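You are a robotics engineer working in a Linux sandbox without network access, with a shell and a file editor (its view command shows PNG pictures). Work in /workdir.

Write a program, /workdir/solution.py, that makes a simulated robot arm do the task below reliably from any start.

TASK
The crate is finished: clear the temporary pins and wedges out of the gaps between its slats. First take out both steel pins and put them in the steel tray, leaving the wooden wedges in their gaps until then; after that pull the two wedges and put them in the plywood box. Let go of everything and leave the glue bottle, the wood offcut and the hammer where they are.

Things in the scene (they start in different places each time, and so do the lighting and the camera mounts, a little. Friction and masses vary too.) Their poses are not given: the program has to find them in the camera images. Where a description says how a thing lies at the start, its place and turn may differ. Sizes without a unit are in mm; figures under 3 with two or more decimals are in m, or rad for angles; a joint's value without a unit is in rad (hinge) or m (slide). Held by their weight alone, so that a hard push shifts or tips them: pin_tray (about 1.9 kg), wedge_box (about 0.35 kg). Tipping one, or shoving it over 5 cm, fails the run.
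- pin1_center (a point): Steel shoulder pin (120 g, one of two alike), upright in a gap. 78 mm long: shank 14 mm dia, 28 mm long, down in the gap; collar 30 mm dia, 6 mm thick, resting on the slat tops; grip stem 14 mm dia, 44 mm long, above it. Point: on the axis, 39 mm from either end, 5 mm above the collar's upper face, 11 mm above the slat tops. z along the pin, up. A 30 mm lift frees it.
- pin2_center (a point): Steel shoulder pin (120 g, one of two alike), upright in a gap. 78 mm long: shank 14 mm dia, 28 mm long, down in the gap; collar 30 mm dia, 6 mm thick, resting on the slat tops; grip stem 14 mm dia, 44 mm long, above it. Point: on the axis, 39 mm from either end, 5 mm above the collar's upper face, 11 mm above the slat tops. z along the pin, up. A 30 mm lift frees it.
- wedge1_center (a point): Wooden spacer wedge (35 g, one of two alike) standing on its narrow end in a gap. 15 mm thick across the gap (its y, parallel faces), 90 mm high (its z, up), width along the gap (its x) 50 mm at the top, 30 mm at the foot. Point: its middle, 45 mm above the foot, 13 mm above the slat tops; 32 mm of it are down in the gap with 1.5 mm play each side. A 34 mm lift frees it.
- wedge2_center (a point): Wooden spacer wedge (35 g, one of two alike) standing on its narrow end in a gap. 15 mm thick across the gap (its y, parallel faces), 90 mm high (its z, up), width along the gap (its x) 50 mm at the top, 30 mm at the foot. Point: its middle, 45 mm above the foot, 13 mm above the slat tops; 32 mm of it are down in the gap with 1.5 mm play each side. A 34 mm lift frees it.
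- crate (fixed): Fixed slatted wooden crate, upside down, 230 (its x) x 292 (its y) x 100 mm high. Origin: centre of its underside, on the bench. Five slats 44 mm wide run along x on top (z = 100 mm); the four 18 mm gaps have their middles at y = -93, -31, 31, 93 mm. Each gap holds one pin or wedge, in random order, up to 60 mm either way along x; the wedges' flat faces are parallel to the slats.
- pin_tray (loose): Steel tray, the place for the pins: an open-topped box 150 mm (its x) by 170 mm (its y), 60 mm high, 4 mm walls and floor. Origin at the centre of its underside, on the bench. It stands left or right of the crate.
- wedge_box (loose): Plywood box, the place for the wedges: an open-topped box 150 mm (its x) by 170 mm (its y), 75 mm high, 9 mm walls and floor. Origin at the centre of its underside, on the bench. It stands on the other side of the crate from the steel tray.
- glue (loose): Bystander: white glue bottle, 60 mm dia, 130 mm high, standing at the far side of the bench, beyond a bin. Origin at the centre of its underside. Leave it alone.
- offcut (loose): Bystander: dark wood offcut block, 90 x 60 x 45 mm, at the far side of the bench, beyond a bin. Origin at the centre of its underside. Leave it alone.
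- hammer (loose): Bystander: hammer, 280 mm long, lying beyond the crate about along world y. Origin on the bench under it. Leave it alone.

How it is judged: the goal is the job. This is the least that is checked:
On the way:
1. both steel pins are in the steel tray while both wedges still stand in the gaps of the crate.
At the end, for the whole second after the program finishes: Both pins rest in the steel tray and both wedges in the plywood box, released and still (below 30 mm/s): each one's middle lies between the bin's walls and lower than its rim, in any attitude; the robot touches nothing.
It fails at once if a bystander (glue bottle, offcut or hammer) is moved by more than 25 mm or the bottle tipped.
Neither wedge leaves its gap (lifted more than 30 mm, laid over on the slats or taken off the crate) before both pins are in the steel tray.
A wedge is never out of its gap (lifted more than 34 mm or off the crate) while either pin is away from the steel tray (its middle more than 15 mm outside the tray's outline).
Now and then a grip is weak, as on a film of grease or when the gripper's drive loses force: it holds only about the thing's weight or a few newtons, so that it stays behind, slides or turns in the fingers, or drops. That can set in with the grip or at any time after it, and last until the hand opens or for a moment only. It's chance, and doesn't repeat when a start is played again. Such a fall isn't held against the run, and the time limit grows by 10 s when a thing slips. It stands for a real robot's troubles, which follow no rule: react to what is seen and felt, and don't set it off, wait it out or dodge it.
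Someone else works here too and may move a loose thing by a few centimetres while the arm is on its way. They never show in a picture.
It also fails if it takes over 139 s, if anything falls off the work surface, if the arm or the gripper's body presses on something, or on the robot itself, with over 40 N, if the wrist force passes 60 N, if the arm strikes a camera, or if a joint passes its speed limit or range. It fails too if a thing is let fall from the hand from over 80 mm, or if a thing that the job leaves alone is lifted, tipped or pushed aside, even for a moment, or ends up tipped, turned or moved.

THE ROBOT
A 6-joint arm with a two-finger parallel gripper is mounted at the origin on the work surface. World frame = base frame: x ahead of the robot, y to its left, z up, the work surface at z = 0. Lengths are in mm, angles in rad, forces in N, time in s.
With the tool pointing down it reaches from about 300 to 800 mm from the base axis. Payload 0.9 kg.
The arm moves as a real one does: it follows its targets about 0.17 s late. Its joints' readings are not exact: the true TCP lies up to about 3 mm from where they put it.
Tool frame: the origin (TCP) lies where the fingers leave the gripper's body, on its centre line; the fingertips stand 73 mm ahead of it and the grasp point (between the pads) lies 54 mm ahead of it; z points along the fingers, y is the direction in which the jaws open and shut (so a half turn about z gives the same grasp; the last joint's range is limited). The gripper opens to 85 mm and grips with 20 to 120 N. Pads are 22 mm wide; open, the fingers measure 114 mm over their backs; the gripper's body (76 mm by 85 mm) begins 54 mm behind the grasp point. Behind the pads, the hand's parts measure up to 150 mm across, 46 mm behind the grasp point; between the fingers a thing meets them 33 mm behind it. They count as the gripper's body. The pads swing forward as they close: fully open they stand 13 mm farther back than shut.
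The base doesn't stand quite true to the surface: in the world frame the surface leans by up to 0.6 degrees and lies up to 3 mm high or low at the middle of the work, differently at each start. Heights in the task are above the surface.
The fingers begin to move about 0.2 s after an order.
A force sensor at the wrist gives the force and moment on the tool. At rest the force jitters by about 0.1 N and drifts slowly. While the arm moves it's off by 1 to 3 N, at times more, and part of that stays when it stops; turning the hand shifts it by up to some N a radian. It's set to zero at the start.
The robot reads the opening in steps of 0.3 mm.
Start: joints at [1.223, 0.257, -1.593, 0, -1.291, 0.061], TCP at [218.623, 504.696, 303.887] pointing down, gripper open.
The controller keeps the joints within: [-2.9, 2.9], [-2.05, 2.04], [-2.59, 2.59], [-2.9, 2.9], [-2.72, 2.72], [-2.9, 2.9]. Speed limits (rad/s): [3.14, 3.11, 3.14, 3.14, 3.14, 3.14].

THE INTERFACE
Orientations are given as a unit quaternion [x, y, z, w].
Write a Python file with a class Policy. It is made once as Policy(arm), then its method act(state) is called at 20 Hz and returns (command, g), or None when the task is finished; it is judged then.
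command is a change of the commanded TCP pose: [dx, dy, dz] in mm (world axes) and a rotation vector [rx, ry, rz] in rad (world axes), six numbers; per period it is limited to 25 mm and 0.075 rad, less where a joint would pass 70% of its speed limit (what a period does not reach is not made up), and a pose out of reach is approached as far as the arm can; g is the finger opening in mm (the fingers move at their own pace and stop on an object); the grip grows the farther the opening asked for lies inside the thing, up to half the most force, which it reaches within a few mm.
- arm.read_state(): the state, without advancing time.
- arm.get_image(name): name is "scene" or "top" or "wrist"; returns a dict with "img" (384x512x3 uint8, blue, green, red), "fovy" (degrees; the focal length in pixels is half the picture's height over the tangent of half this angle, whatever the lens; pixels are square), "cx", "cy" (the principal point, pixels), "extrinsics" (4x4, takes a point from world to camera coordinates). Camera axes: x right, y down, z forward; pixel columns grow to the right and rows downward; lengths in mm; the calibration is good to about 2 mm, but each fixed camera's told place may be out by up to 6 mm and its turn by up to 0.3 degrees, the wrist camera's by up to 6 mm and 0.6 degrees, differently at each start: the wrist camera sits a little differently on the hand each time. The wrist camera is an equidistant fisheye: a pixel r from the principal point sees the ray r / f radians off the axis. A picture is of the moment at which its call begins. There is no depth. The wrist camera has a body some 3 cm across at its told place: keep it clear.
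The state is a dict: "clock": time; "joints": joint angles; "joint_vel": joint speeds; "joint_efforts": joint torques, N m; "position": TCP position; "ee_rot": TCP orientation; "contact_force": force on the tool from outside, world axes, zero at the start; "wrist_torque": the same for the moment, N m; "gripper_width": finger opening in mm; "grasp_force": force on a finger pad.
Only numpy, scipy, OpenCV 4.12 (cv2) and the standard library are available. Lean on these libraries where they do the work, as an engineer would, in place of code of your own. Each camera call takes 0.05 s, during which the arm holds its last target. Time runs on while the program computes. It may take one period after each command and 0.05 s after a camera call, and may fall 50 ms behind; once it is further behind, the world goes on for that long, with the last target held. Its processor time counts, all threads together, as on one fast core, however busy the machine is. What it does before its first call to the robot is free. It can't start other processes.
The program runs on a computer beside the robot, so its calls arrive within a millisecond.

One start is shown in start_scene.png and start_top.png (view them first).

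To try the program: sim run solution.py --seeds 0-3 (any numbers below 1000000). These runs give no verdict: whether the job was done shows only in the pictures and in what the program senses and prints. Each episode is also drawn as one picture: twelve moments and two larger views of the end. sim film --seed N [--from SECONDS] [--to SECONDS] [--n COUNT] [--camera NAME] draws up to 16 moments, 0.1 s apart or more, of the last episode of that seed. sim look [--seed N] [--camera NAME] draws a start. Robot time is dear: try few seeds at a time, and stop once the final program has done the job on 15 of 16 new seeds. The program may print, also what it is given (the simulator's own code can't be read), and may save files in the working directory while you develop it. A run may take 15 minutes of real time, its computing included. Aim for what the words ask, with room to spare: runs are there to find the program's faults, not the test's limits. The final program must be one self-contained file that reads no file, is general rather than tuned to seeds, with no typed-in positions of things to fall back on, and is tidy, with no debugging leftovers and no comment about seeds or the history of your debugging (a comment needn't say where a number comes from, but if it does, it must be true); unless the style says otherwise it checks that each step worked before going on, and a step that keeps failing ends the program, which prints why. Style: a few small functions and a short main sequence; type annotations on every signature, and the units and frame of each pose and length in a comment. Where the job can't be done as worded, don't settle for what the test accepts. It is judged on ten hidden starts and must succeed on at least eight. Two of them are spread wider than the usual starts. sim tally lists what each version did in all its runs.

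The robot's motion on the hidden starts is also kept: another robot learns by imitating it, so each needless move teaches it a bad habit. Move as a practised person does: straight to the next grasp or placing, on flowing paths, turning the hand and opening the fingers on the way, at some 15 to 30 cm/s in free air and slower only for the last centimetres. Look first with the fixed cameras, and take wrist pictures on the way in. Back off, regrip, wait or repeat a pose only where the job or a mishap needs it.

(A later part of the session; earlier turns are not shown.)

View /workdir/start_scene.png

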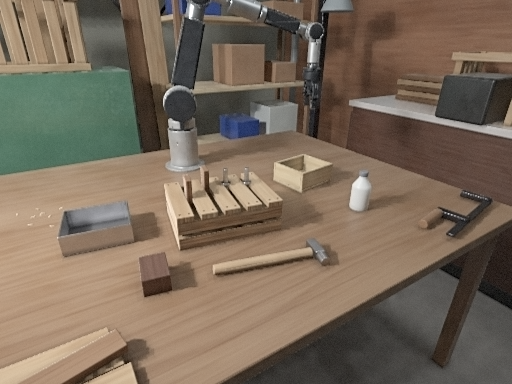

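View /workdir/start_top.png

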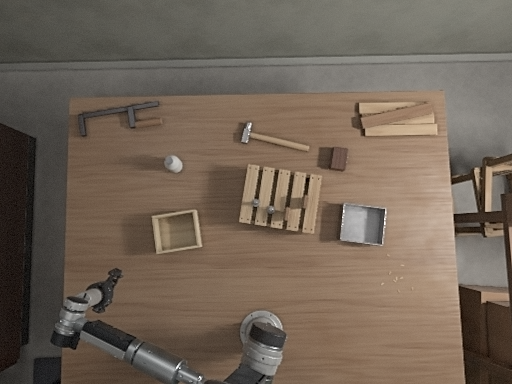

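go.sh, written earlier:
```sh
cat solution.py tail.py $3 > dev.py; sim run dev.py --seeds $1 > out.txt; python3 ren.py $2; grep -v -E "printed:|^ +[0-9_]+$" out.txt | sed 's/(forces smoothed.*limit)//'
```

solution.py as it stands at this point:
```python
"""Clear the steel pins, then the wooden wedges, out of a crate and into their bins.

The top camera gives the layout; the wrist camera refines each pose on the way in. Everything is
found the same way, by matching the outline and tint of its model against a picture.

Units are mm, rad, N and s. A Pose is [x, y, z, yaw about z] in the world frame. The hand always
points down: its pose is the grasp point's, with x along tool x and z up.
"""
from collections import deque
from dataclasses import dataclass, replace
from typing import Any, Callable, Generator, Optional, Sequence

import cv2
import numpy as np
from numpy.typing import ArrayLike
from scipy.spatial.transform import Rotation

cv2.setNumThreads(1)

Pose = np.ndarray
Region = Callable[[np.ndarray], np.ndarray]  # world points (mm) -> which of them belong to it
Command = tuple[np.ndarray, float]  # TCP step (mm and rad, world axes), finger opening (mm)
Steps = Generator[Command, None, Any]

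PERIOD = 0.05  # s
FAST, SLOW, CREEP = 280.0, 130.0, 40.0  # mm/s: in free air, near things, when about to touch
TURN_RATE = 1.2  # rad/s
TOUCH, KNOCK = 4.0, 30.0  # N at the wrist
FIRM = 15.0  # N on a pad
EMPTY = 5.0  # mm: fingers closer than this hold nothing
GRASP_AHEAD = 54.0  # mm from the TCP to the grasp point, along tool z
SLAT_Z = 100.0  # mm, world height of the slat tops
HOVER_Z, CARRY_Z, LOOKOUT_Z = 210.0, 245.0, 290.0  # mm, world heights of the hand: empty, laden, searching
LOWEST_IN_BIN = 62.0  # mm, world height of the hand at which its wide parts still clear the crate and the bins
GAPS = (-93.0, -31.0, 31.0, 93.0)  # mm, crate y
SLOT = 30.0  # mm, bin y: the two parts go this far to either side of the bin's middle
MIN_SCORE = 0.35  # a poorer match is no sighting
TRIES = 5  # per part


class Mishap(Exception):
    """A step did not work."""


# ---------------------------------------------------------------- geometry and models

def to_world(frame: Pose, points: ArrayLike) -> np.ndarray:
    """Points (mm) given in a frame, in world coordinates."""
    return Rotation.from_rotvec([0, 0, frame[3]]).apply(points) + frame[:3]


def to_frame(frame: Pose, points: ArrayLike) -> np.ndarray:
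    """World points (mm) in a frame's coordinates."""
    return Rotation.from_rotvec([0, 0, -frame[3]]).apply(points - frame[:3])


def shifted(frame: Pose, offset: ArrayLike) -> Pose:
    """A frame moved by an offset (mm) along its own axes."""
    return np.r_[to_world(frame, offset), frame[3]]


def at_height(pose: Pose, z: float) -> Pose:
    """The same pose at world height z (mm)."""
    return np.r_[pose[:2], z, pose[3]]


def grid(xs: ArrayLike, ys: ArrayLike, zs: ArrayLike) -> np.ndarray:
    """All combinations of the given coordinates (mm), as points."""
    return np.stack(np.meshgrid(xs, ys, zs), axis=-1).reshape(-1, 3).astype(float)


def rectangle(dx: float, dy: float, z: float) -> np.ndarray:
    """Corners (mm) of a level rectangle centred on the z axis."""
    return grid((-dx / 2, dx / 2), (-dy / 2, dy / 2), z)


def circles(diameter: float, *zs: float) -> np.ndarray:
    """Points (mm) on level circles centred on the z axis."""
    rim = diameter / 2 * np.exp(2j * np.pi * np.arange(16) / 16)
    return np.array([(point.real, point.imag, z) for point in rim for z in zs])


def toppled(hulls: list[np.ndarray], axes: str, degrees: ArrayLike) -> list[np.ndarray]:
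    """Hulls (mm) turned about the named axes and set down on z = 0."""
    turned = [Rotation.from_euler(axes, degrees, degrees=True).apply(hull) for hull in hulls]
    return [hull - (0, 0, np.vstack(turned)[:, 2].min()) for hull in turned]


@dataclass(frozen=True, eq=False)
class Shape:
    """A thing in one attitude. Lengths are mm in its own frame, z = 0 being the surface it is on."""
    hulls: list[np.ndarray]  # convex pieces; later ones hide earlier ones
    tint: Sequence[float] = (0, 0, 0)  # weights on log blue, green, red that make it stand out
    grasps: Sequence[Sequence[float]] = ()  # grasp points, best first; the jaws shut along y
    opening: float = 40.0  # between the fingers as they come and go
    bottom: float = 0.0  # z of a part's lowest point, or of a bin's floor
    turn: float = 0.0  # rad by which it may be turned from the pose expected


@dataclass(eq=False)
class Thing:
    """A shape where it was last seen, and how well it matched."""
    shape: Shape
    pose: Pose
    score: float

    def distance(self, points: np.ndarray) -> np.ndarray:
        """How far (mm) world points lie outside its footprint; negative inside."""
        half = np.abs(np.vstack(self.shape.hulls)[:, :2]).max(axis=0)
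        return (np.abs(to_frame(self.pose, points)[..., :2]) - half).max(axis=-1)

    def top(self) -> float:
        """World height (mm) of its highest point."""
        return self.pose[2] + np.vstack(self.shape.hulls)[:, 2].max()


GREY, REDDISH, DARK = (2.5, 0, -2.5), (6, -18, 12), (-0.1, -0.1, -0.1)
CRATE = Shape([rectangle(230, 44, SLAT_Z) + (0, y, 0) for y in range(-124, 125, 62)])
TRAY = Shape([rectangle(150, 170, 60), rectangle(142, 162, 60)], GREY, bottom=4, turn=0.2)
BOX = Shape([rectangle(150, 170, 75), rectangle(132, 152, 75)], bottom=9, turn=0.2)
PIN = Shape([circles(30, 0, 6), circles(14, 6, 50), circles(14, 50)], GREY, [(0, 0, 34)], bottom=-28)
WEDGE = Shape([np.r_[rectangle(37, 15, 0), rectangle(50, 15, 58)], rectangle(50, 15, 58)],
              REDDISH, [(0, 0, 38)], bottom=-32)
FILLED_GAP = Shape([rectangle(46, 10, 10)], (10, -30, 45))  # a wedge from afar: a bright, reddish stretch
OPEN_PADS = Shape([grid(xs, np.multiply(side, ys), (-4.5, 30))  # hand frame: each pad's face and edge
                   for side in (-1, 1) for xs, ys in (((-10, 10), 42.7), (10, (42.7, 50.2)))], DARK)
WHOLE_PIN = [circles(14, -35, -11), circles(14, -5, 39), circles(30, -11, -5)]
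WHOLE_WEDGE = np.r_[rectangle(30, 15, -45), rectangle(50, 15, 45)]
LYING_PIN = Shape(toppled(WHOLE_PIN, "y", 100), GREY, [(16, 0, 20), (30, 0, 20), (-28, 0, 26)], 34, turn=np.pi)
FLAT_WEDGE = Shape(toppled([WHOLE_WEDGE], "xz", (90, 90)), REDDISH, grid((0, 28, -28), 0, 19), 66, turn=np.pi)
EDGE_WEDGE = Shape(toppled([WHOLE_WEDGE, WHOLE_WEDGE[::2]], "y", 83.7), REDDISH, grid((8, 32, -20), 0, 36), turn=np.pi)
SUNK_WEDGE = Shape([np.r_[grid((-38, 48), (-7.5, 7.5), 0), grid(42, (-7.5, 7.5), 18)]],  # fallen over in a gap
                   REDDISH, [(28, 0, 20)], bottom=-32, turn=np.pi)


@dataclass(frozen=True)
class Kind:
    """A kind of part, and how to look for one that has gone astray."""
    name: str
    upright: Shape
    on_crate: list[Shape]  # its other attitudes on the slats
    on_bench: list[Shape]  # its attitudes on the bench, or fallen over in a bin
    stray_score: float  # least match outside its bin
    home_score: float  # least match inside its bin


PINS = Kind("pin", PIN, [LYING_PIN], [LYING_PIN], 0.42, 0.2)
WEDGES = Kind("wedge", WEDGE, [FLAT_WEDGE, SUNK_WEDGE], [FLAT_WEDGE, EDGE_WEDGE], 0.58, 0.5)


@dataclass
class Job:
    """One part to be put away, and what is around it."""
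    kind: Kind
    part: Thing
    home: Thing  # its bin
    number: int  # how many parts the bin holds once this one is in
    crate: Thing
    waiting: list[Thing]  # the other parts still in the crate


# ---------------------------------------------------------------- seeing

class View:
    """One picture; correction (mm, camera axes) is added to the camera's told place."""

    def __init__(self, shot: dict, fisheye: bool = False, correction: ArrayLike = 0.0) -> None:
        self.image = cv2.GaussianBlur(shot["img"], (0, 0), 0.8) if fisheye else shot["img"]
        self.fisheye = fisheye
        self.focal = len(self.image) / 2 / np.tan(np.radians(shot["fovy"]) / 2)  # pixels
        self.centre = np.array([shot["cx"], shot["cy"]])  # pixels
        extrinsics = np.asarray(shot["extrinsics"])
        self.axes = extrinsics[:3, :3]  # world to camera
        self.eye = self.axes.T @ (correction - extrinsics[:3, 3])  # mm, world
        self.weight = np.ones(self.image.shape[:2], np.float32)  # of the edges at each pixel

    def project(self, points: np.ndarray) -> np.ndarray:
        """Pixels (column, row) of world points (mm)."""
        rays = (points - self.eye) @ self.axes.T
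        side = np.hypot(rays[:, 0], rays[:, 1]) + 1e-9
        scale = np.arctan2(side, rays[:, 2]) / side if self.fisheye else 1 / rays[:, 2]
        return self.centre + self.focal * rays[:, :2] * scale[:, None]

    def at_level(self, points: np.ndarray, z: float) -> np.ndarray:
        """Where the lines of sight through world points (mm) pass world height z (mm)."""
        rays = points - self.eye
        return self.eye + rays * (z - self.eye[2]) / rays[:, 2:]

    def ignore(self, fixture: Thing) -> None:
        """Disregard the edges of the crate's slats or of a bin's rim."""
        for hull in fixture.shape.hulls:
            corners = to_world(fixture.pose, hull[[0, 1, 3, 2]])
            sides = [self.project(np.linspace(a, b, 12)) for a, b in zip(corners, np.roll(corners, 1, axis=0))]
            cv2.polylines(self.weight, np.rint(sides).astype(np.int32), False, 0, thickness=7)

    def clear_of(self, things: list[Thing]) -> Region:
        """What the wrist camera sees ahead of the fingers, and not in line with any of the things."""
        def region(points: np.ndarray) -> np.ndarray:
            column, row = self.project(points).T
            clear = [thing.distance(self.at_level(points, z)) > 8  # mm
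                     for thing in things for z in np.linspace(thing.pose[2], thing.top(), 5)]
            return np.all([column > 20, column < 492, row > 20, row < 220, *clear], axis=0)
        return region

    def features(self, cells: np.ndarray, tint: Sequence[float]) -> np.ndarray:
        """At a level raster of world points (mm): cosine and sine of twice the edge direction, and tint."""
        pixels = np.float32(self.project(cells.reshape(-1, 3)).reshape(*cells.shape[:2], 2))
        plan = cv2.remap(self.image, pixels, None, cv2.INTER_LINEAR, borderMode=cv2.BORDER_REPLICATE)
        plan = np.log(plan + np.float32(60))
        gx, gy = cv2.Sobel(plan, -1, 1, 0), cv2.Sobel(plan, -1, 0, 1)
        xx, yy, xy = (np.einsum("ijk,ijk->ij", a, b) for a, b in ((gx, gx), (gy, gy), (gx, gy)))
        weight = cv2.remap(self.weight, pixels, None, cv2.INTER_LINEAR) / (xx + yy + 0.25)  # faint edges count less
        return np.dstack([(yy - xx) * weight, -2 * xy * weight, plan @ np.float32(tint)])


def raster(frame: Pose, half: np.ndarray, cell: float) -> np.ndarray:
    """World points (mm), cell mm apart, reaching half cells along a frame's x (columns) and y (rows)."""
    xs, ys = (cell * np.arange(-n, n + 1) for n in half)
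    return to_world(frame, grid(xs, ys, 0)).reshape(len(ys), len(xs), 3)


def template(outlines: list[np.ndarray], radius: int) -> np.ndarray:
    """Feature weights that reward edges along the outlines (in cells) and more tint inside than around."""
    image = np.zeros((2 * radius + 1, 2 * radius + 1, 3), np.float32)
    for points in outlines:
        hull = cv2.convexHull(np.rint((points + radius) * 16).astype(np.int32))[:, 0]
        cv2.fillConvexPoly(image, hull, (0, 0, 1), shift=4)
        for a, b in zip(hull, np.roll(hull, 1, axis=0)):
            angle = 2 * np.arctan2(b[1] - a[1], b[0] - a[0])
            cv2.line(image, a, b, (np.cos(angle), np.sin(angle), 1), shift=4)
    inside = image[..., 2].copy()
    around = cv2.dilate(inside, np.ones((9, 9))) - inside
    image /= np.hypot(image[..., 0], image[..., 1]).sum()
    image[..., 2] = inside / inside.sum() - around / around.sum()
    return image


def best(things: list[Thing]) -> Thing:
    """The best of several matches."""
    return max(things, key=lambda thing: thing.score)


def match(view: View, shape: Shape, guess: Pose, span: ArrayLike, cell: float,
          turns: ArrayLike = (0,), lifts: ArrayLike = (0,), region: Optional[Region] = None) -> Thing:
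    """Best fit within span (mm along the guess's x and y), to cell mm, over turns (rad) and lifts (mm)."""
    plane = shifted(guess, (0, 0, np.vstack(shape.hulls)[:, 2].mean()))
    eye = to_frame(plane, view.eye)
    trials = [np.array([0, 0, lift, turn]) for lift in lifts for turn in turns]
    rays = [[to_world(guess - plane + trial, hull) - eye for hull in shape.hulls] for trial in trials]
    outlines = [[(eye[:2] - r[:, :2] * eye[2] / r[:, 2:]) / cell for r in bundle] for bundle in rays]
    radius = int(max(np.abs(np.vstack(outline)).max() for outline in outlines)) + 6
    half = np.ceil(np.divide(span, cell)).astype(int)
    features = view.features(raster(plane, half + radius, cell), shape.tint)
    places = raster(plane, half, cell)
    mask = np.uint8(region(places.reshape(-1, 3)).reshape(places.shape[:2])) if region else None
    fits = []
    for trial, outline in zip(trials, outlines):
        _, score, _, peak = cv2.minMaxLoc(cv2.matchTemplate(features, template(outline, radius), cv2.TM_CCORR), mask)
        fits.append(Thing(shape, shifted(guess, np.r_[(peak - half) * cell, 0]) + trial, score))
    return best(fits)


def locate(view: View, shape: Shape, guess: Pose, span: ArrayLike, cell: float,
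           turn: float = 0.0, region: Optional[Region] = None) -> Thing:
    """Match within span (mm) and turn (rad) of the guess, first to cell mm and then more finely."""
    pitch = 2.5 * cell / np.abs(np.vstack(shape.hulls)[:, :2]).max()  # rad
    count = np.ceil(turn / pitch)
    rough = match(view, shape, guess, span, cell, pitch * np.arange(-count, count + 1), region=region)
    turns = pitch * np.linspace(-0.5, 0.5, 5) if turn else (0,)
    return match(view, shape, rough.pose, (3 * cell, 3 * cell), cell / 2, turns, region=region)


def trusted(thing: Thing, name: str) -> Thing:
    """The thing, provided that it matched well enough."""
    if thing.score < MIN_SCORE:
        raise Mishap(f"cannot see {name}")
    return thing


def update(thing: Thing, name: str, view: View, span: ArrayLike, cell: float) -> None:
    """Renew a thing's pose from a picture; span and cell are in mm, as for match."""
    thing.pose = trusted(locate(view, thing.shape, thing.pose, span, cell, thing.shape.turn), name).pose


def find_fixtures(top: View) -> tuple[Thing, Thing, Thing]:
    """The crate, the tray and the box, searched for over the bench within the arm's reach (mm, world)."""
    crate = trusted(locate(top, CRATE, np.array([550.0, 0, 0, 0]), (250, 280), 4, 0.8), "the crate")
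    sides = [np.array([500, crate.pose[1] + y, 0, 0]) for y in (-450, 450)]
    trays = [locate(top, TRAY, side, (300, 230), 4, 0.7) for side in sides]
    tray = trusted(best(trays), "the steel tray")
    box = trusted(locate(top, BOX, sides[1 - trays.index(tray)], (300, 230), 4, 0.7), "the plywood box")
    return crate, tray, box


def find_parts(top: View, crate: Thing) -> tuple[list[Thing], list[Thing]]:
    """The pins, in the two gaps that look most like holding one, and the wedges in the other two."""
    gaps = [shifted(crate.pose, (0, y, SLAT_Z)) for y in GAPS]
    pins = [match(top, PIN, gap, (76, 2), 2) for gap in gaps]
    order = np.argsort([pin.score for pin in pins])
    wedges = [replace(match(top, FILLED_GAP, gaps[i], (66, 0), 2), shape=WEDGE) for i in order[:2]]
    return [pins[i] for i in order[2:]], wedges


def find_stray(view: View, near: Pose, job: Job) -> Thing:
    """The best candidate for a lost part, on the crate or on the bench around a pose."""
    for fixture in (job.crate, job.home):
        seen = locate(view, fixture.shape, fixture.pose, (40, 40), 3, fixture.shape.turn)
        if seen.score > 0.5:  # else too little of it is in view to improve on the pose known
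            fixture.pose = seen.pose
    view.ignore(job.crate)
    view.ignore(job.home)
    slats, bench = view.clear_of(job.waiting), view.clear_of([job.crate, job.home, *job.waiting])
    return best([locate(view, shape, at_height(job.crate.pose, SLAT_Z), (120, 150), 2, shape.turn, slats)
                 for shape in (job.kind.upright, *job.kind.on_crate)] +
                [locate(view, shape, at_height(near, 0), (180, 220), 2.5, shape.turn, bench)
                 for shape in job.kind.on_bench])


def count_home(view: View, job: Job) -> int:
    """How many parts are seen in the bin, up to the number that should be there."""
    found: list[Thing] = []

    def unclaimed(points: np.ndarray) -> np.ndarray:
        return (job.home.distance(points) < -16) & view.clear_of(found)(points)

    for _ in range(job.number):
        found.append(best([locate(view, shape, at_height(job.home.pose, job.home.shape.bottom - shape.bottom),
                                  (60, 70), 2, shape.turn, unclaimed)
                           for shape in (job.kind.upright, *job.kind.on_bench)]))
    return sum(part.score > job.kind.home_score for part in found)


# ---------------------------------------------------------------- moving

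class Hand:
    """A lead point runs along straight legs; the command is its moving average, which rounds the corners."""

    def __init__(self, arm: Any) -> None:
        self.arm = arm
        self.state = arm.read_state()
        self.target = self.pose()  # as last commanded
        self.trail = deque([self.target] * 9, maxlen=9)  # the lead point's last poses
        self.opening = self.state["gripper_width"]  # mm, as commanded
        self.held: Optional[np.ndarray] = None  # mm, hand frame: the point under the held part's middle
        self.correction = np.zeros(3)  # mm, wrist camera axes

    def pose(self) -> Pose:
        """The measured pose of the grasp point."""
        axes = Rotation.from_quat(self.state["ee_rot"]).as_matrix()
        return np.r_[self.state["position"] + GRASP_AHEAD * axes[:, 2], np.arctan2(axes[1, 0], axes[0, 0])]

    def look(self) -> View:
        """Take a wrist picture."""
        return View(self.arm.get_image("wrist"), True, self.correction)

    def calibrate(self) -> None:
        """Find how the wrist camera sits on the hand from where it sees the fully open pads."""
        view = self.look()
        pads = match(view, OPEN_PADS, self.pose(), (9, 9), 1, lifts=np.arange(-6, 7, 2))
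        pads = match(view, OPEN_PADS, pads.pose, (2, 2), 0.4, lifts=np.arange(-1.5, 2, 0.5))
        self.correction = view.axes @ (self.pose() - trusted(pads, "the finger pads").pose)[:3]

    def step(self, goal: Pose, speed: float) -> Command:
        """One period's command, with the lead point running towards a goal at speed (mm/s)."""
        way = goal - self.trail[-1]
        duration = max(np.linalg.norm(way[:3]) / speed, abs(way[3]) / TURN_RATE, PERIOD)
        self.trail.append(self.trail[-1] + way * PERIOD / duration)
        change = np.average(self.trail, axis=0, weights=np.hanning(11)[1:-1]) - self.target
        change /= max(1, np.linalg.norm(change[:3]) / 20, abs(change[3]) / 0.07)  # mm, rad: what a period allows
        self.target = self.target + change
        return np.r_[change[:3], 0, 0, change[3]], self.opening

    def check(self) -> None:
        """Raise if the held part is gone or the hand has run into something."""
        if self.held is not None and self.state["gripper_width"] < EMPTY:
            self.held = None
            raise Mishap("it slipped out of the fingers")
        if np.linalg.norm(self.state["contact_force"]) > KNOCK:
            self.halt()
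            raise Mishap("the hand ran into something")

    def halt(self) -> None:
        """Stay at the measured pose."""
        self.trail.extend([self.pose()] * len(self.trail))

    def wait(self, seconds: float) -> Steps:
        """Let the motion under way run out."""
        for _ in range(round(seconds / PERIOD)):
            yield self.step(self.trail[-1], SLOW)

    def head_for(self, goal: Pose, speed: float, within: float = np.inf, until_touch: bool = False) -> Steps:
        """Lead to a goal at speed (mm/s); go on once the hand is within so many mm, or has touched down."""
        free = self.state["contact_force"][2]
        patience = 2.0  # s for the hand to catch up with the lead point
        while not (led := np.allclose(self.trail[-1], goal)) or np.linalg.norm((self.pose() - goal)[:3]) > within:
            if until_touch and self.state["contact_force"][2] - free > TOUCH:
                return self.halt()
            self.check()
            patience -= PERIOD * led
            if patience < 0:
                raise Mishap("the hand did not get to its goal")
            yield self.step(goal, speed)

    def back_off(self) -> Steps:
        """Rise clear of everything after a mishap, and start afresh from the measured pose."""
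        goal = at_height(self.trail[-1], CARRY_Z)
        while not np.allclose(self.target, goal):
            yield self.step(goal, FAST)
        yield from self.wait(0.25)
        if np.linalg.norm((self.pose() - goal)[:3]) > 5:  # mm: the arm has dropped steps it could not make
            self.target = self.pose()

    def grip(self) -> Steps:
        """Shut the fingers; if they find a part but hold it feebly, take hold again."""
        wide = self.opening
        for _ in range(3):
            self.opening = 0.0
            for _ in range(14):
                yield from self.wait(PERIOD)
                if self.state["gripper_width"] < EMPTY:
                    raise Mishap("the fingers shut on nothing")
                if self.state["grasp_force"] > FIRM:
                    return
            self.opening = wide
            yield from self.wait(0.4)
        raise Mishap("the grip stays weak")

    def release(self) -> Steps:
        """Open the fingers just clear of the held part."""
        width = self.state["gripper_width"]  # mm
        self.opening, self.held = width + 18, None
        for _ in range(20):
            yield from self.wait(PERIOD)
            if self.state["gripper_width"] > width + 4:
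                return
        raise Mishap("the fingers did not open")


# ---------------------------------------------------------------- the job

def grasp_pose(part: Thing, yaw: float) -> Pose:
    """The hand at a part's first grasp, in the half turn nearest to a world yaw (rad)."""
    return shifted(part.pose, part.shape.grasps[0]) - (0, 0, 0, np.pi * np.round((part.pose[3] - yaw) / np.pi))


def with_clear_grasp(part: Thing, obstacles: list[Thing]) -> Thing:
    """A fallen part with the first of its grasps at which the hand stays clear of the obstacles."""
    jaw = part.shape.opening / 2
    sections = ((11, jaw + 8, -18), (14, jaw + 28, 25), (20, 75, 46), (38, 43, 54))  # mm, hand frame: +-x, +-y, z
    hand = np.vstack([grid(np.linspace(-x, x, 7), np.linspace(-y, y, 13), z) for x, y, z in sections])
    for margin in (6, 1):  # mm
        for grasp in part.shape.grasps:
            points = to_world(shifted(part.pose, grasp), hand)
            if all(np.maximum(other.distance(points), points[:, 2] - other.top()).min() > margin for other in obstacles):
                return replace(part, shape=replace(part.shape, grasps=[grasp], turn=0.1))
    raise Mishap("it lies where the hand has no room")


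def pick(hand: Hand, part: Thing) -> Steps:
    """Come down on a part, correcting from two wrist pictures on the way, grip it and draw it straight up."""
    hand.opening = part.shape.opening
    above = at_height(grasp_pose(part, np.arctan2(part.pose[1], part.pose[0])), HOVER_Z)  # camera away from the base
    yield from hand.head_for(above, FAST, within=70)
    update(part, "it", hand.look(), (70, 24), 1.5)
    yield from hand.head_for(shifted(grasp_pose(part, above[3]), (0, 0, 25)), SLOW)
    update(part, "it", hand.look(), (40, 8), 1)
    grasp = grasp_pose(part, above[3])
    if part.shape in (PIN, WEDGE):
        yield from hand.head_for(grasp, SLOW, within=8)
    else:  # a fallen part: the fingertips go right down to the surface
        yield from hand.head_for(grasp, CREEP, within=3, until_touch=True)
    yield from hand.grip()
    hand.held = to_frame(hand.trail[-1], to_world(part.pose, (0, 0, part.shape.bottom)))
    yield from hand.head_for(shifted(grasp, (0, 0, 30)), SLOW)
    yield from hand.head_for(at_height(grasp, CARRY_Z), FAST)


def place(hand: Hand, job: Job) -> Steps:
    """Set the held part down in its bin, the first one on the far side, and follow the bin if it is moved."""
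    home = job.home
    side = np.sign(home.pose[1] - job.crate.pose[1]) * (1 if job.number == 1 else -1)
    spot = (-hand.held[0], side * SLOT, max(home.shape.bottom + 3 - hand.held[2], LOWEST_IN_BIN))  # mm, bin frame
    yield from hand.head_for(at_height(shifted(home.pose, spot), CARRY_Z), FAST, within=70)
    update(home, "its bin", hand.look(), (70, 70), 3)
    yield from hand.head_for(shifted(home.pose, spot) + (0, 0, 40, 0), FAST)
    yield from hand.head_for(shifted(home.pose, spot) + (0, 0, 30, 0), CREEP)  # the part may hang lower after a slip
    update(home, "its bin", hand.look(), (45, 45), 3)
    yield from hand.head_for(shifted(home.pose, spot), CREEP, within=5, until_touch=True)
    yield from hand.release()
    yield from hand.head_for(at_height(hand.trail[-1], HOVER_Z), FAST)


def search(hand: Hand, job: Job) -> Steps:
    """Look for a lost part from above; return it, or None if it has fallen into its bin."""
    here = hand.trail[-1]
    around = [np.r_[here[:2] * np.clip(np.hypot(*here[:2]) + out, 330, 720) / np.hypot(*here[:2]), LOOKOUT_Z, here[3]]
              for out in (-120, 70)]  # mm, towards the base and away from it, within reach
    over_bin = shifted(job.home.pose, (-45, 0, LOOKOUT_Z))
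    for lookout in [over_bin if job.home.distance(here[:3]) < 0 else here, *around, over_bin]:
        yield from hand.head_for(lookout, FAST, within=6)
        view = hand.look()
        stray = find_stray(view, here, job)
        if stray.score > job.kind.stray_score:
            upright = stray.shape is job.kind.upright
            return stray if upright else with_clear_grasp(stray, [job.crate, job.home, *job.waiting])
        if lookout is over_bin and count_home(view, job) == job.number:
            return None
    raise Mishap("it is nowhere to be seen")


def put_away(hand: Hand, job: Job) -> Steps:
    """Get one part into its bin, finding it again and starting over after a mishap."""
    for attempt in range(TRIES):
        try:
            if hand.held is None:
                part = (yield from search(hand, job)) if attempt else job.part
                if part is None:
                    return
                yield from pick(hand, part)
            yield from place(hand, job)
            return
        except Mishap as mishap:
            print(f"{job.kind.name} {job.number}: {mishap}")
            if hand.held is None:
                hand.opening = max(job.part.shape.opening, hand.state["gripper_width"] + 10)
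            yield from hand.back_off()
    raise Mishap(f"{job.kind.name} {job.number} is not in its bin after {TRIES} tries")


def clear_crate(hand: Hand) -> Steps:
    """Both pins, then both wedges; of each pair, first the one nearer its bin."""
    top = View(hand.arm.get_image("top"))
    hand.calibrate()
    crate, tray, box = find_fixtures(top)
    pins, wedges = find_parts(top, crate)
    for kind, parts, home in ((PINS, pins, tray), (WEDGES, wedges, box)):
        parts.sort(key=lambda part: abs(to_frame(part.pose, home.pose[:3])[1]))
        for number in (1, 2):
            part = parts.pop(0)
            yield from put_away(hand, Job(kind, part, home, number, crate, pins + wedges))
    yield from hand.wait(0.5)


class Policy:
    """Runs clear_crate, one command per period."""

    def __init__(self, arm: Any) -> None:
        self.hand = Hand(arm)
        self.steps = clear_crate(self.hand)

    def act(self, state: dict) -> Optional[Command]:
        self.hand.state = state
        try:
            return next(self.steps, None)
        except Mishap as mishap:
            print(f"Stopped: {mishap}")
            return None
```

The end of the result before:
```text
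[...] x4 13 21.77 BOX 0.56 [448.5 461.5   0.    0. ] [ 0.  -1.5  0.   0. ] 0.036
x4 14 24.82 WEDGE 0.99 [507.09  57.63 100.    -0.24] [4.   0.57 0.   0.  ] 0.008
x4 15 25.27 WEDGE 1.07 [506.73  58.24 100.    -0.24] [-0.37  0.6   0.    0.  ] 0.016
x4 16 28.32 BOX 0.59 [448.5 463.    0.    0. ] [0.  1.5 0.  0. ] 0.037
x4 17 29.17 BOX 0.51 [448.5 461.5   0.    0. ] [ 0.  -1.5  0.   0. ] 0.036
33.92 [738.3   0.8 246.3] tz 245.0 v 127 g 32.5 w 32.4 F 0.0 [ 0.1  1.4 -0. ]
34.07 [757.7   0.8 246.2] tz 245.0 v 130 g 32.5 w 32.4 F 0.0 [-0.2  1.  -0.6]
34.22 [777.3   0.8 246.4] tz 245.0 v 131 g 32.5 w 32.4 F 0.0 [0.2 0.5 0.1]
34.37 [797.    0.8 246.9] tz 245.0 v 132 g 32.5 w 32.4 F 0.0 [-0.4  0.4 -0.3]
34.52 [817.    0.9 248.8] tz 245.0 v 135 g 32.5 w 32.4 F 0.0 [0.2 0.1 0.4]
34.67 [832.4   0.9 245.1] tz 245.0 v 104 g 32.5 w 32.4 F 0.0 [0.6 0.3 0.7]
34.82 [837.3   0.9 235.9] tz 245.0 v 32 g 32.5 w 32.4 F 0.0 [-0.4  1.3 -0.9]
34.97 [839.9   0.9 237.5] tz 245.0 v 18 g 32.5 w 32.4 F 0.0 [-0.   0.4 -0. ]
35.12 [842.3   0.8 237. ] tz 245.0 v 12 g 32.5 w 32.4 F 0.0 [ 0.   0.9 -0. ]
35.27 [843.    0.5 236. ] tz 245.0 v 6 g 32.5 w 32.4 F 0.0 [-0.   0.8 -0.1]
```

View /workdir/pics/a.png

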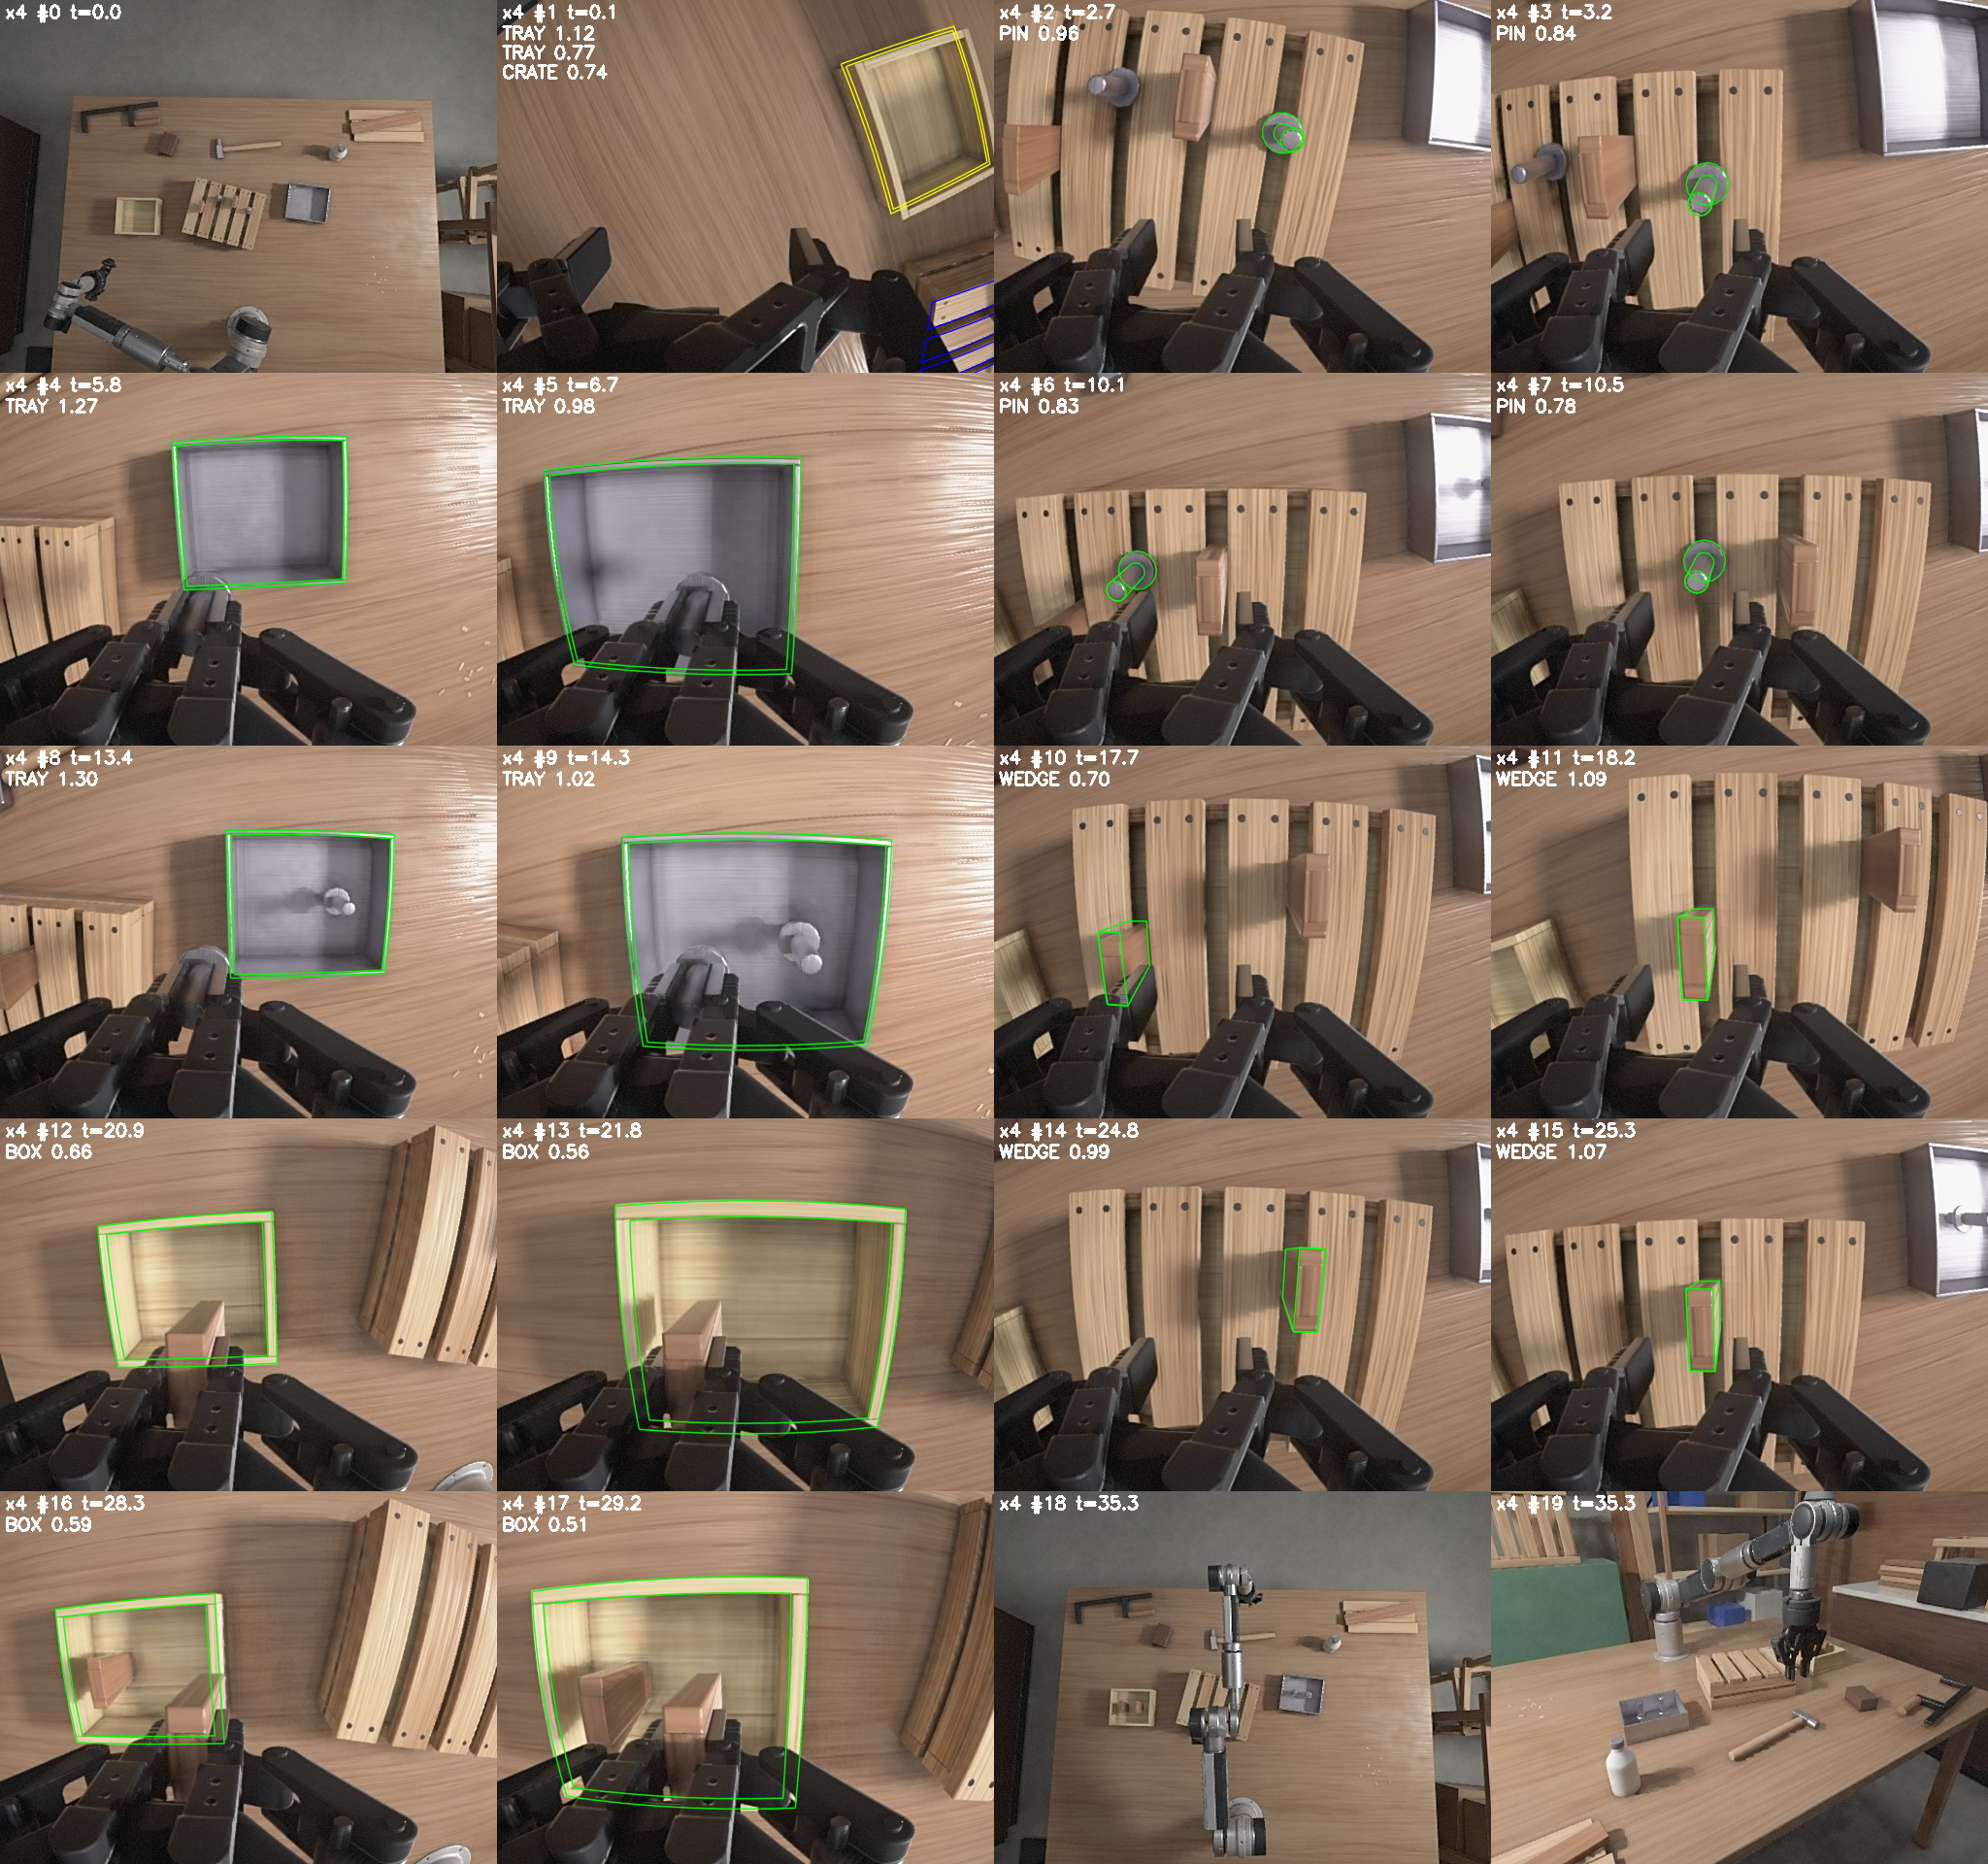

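```bash
cd /workdir; python3 - <<'E'
s=open('solution.py').read()
def rep(a,b):
    global s
    assert a in s,a
    s=s.replace(a,b)
rep("    yield from hand.head_for(above, FAST, within=70)\n","    yield from hand.head_for(shifted(above, (-12, 0, 0)), FAST, within=55)  # a little short: no finger hides it\n")
rep("(40, 8), 1)","(60, 8), 1)")
rep("280.0, 130.0, 40.0","280.0, 130.0, 36.0")
rep("home.shape.bottom + 3 -","home.shape.bottom + 5 -")
rep("MIN_SCORE = 0.35","MIN_SCORE = 0.3")
rep('''"""Stay at the measured pose."""
        self.trail.extend([self.pose()] *''','''"""Stop 2 mm above the measured pose, which takes the load off."""
        self.trail.extend([shifted(self.pose(), (0, 0, 2))] *''')
open('solution.py','w').write(s)
E
cat > inj.py <<'E'
RNG=np.random.default_rng(); INJ=dict(t=None,armed=False)
_pa=put_away
def put_away(hand,job):
    INJ.update(t=None,armed=True); yield from _pa(hand,job); print('done',job.kind.name,job.number,round(hand.state['clock'],1))
_se=search
def search(hand,job):
    r=yield from _se(hand,job)
    print('  found',round(hand.state['clock'],1),r and ([n for n,v in globals().items() if isinstance(v,Shape) and v.hulls is r.shape.hulls],r.pose,round(r.score,2),r.shape.grasps[0])); return r
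def inject(s,st,r):
    if INJ['armed'] and s.hand.held is not None: INJ.update(armed=False,t=st['clock']+RNG.uniform(0,2.0))
    if INJ['t'] and 0<st['clock']-INJ['t']<.25: return r[0],17.
    return r
E
sh go.sh 20-23 i inj.py
```

```text
seed 20: ran (12.85 s, 2.5 s of it while the program computed)
  peaks : {'wrist_N': 9.18, 'joint_speed': 0.25}
    pin 1: it slipped out of the fingers
    pin 1: it lies where the hand has no room
    pin 1: it lies where the hand has no room
    pin 1: it lies where the hand has no room
    pin 1: it lies where the hand has no room
    Stopped: pin 1 is not in its bin after 5 tries
seed 21: ran (1.92 s, 0.42 s of it while the program computed)
  peaks : {'wrist_N': 0.02, 'joint_speed': 0.0}
    Stopped: cannot see the plywood box
seed 22: ran (45.31 s, 3.26 s of it while the program computed)
  peaks : {'wrist_N': 15.95, 'joint_speed': 0.17}
    pin 1: it slipped out of the fingers
      found 7.1 None
    done pin 1 7.1
    pin 2: it slipped out of the fingers
      found 12.8 (['PIN'], array([637.63, -17.58, 100.  ,   0.09]), 0.7, (0, 0, 34))
    done pin 2 19.8
    wedge 1: it slipped out of the fingers
      found 24.0 (['WEDGE'], array([611.83,  37.42, 100.  ,   0.09]), 1.04, (0, 0, 38))
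    done wedge 1 31.1
    wedge 2: it slipped out of the fingers
      found 35.8 (['WEDGE'], array([611.18,  97.58, 100.  ,   0.09]), 1.18, (0, 0, 38))
    done wedge 2 43.4
seed 23: ran (41.52 s, 6.37 s of it while the program computed)
  peaks : {'wrist_N': 23.79, 'joint_speed': 0.32}; upsets: ['pin_tray was moved 27 mm at 6.0 s']
    pin 1: it slipped out of the fingers
      found 8.5 None
    done pin 1 8.5
    pin 2: it slipped out of the fingers
      found 16.0 (['LYING_PIN'], array([499.72, -46.79, 100.  ,   1.45]), 0.51, (30, 0, 20))
    pin 2: it slipped out of the fingers
      found 22.6 (['LYING_PIN'], array([494.46, -48.03, 100.  ,  -1.83]), 0.52, (16, 0, 20))
    done pin 2 30.5
    wedge 1: it slipped out of the fingers
    wedge 1: it lies where the hand has no room
    wedge 1: it lies where the hand has no room
    wedge 1: it lies where the hand has no room
    wedge 1: it lies where the hand has no room
    Stopped: wedge 1 is not in its bin after 5 tries
seed 20 drawn, picture: /workdir/pics/film_50_20.png
seed 22 drawn, picture: /workdir/pics/film_50_22.png
seed 23 drawn, picture: /workdir/pics/film_50_23.png
4 run
```

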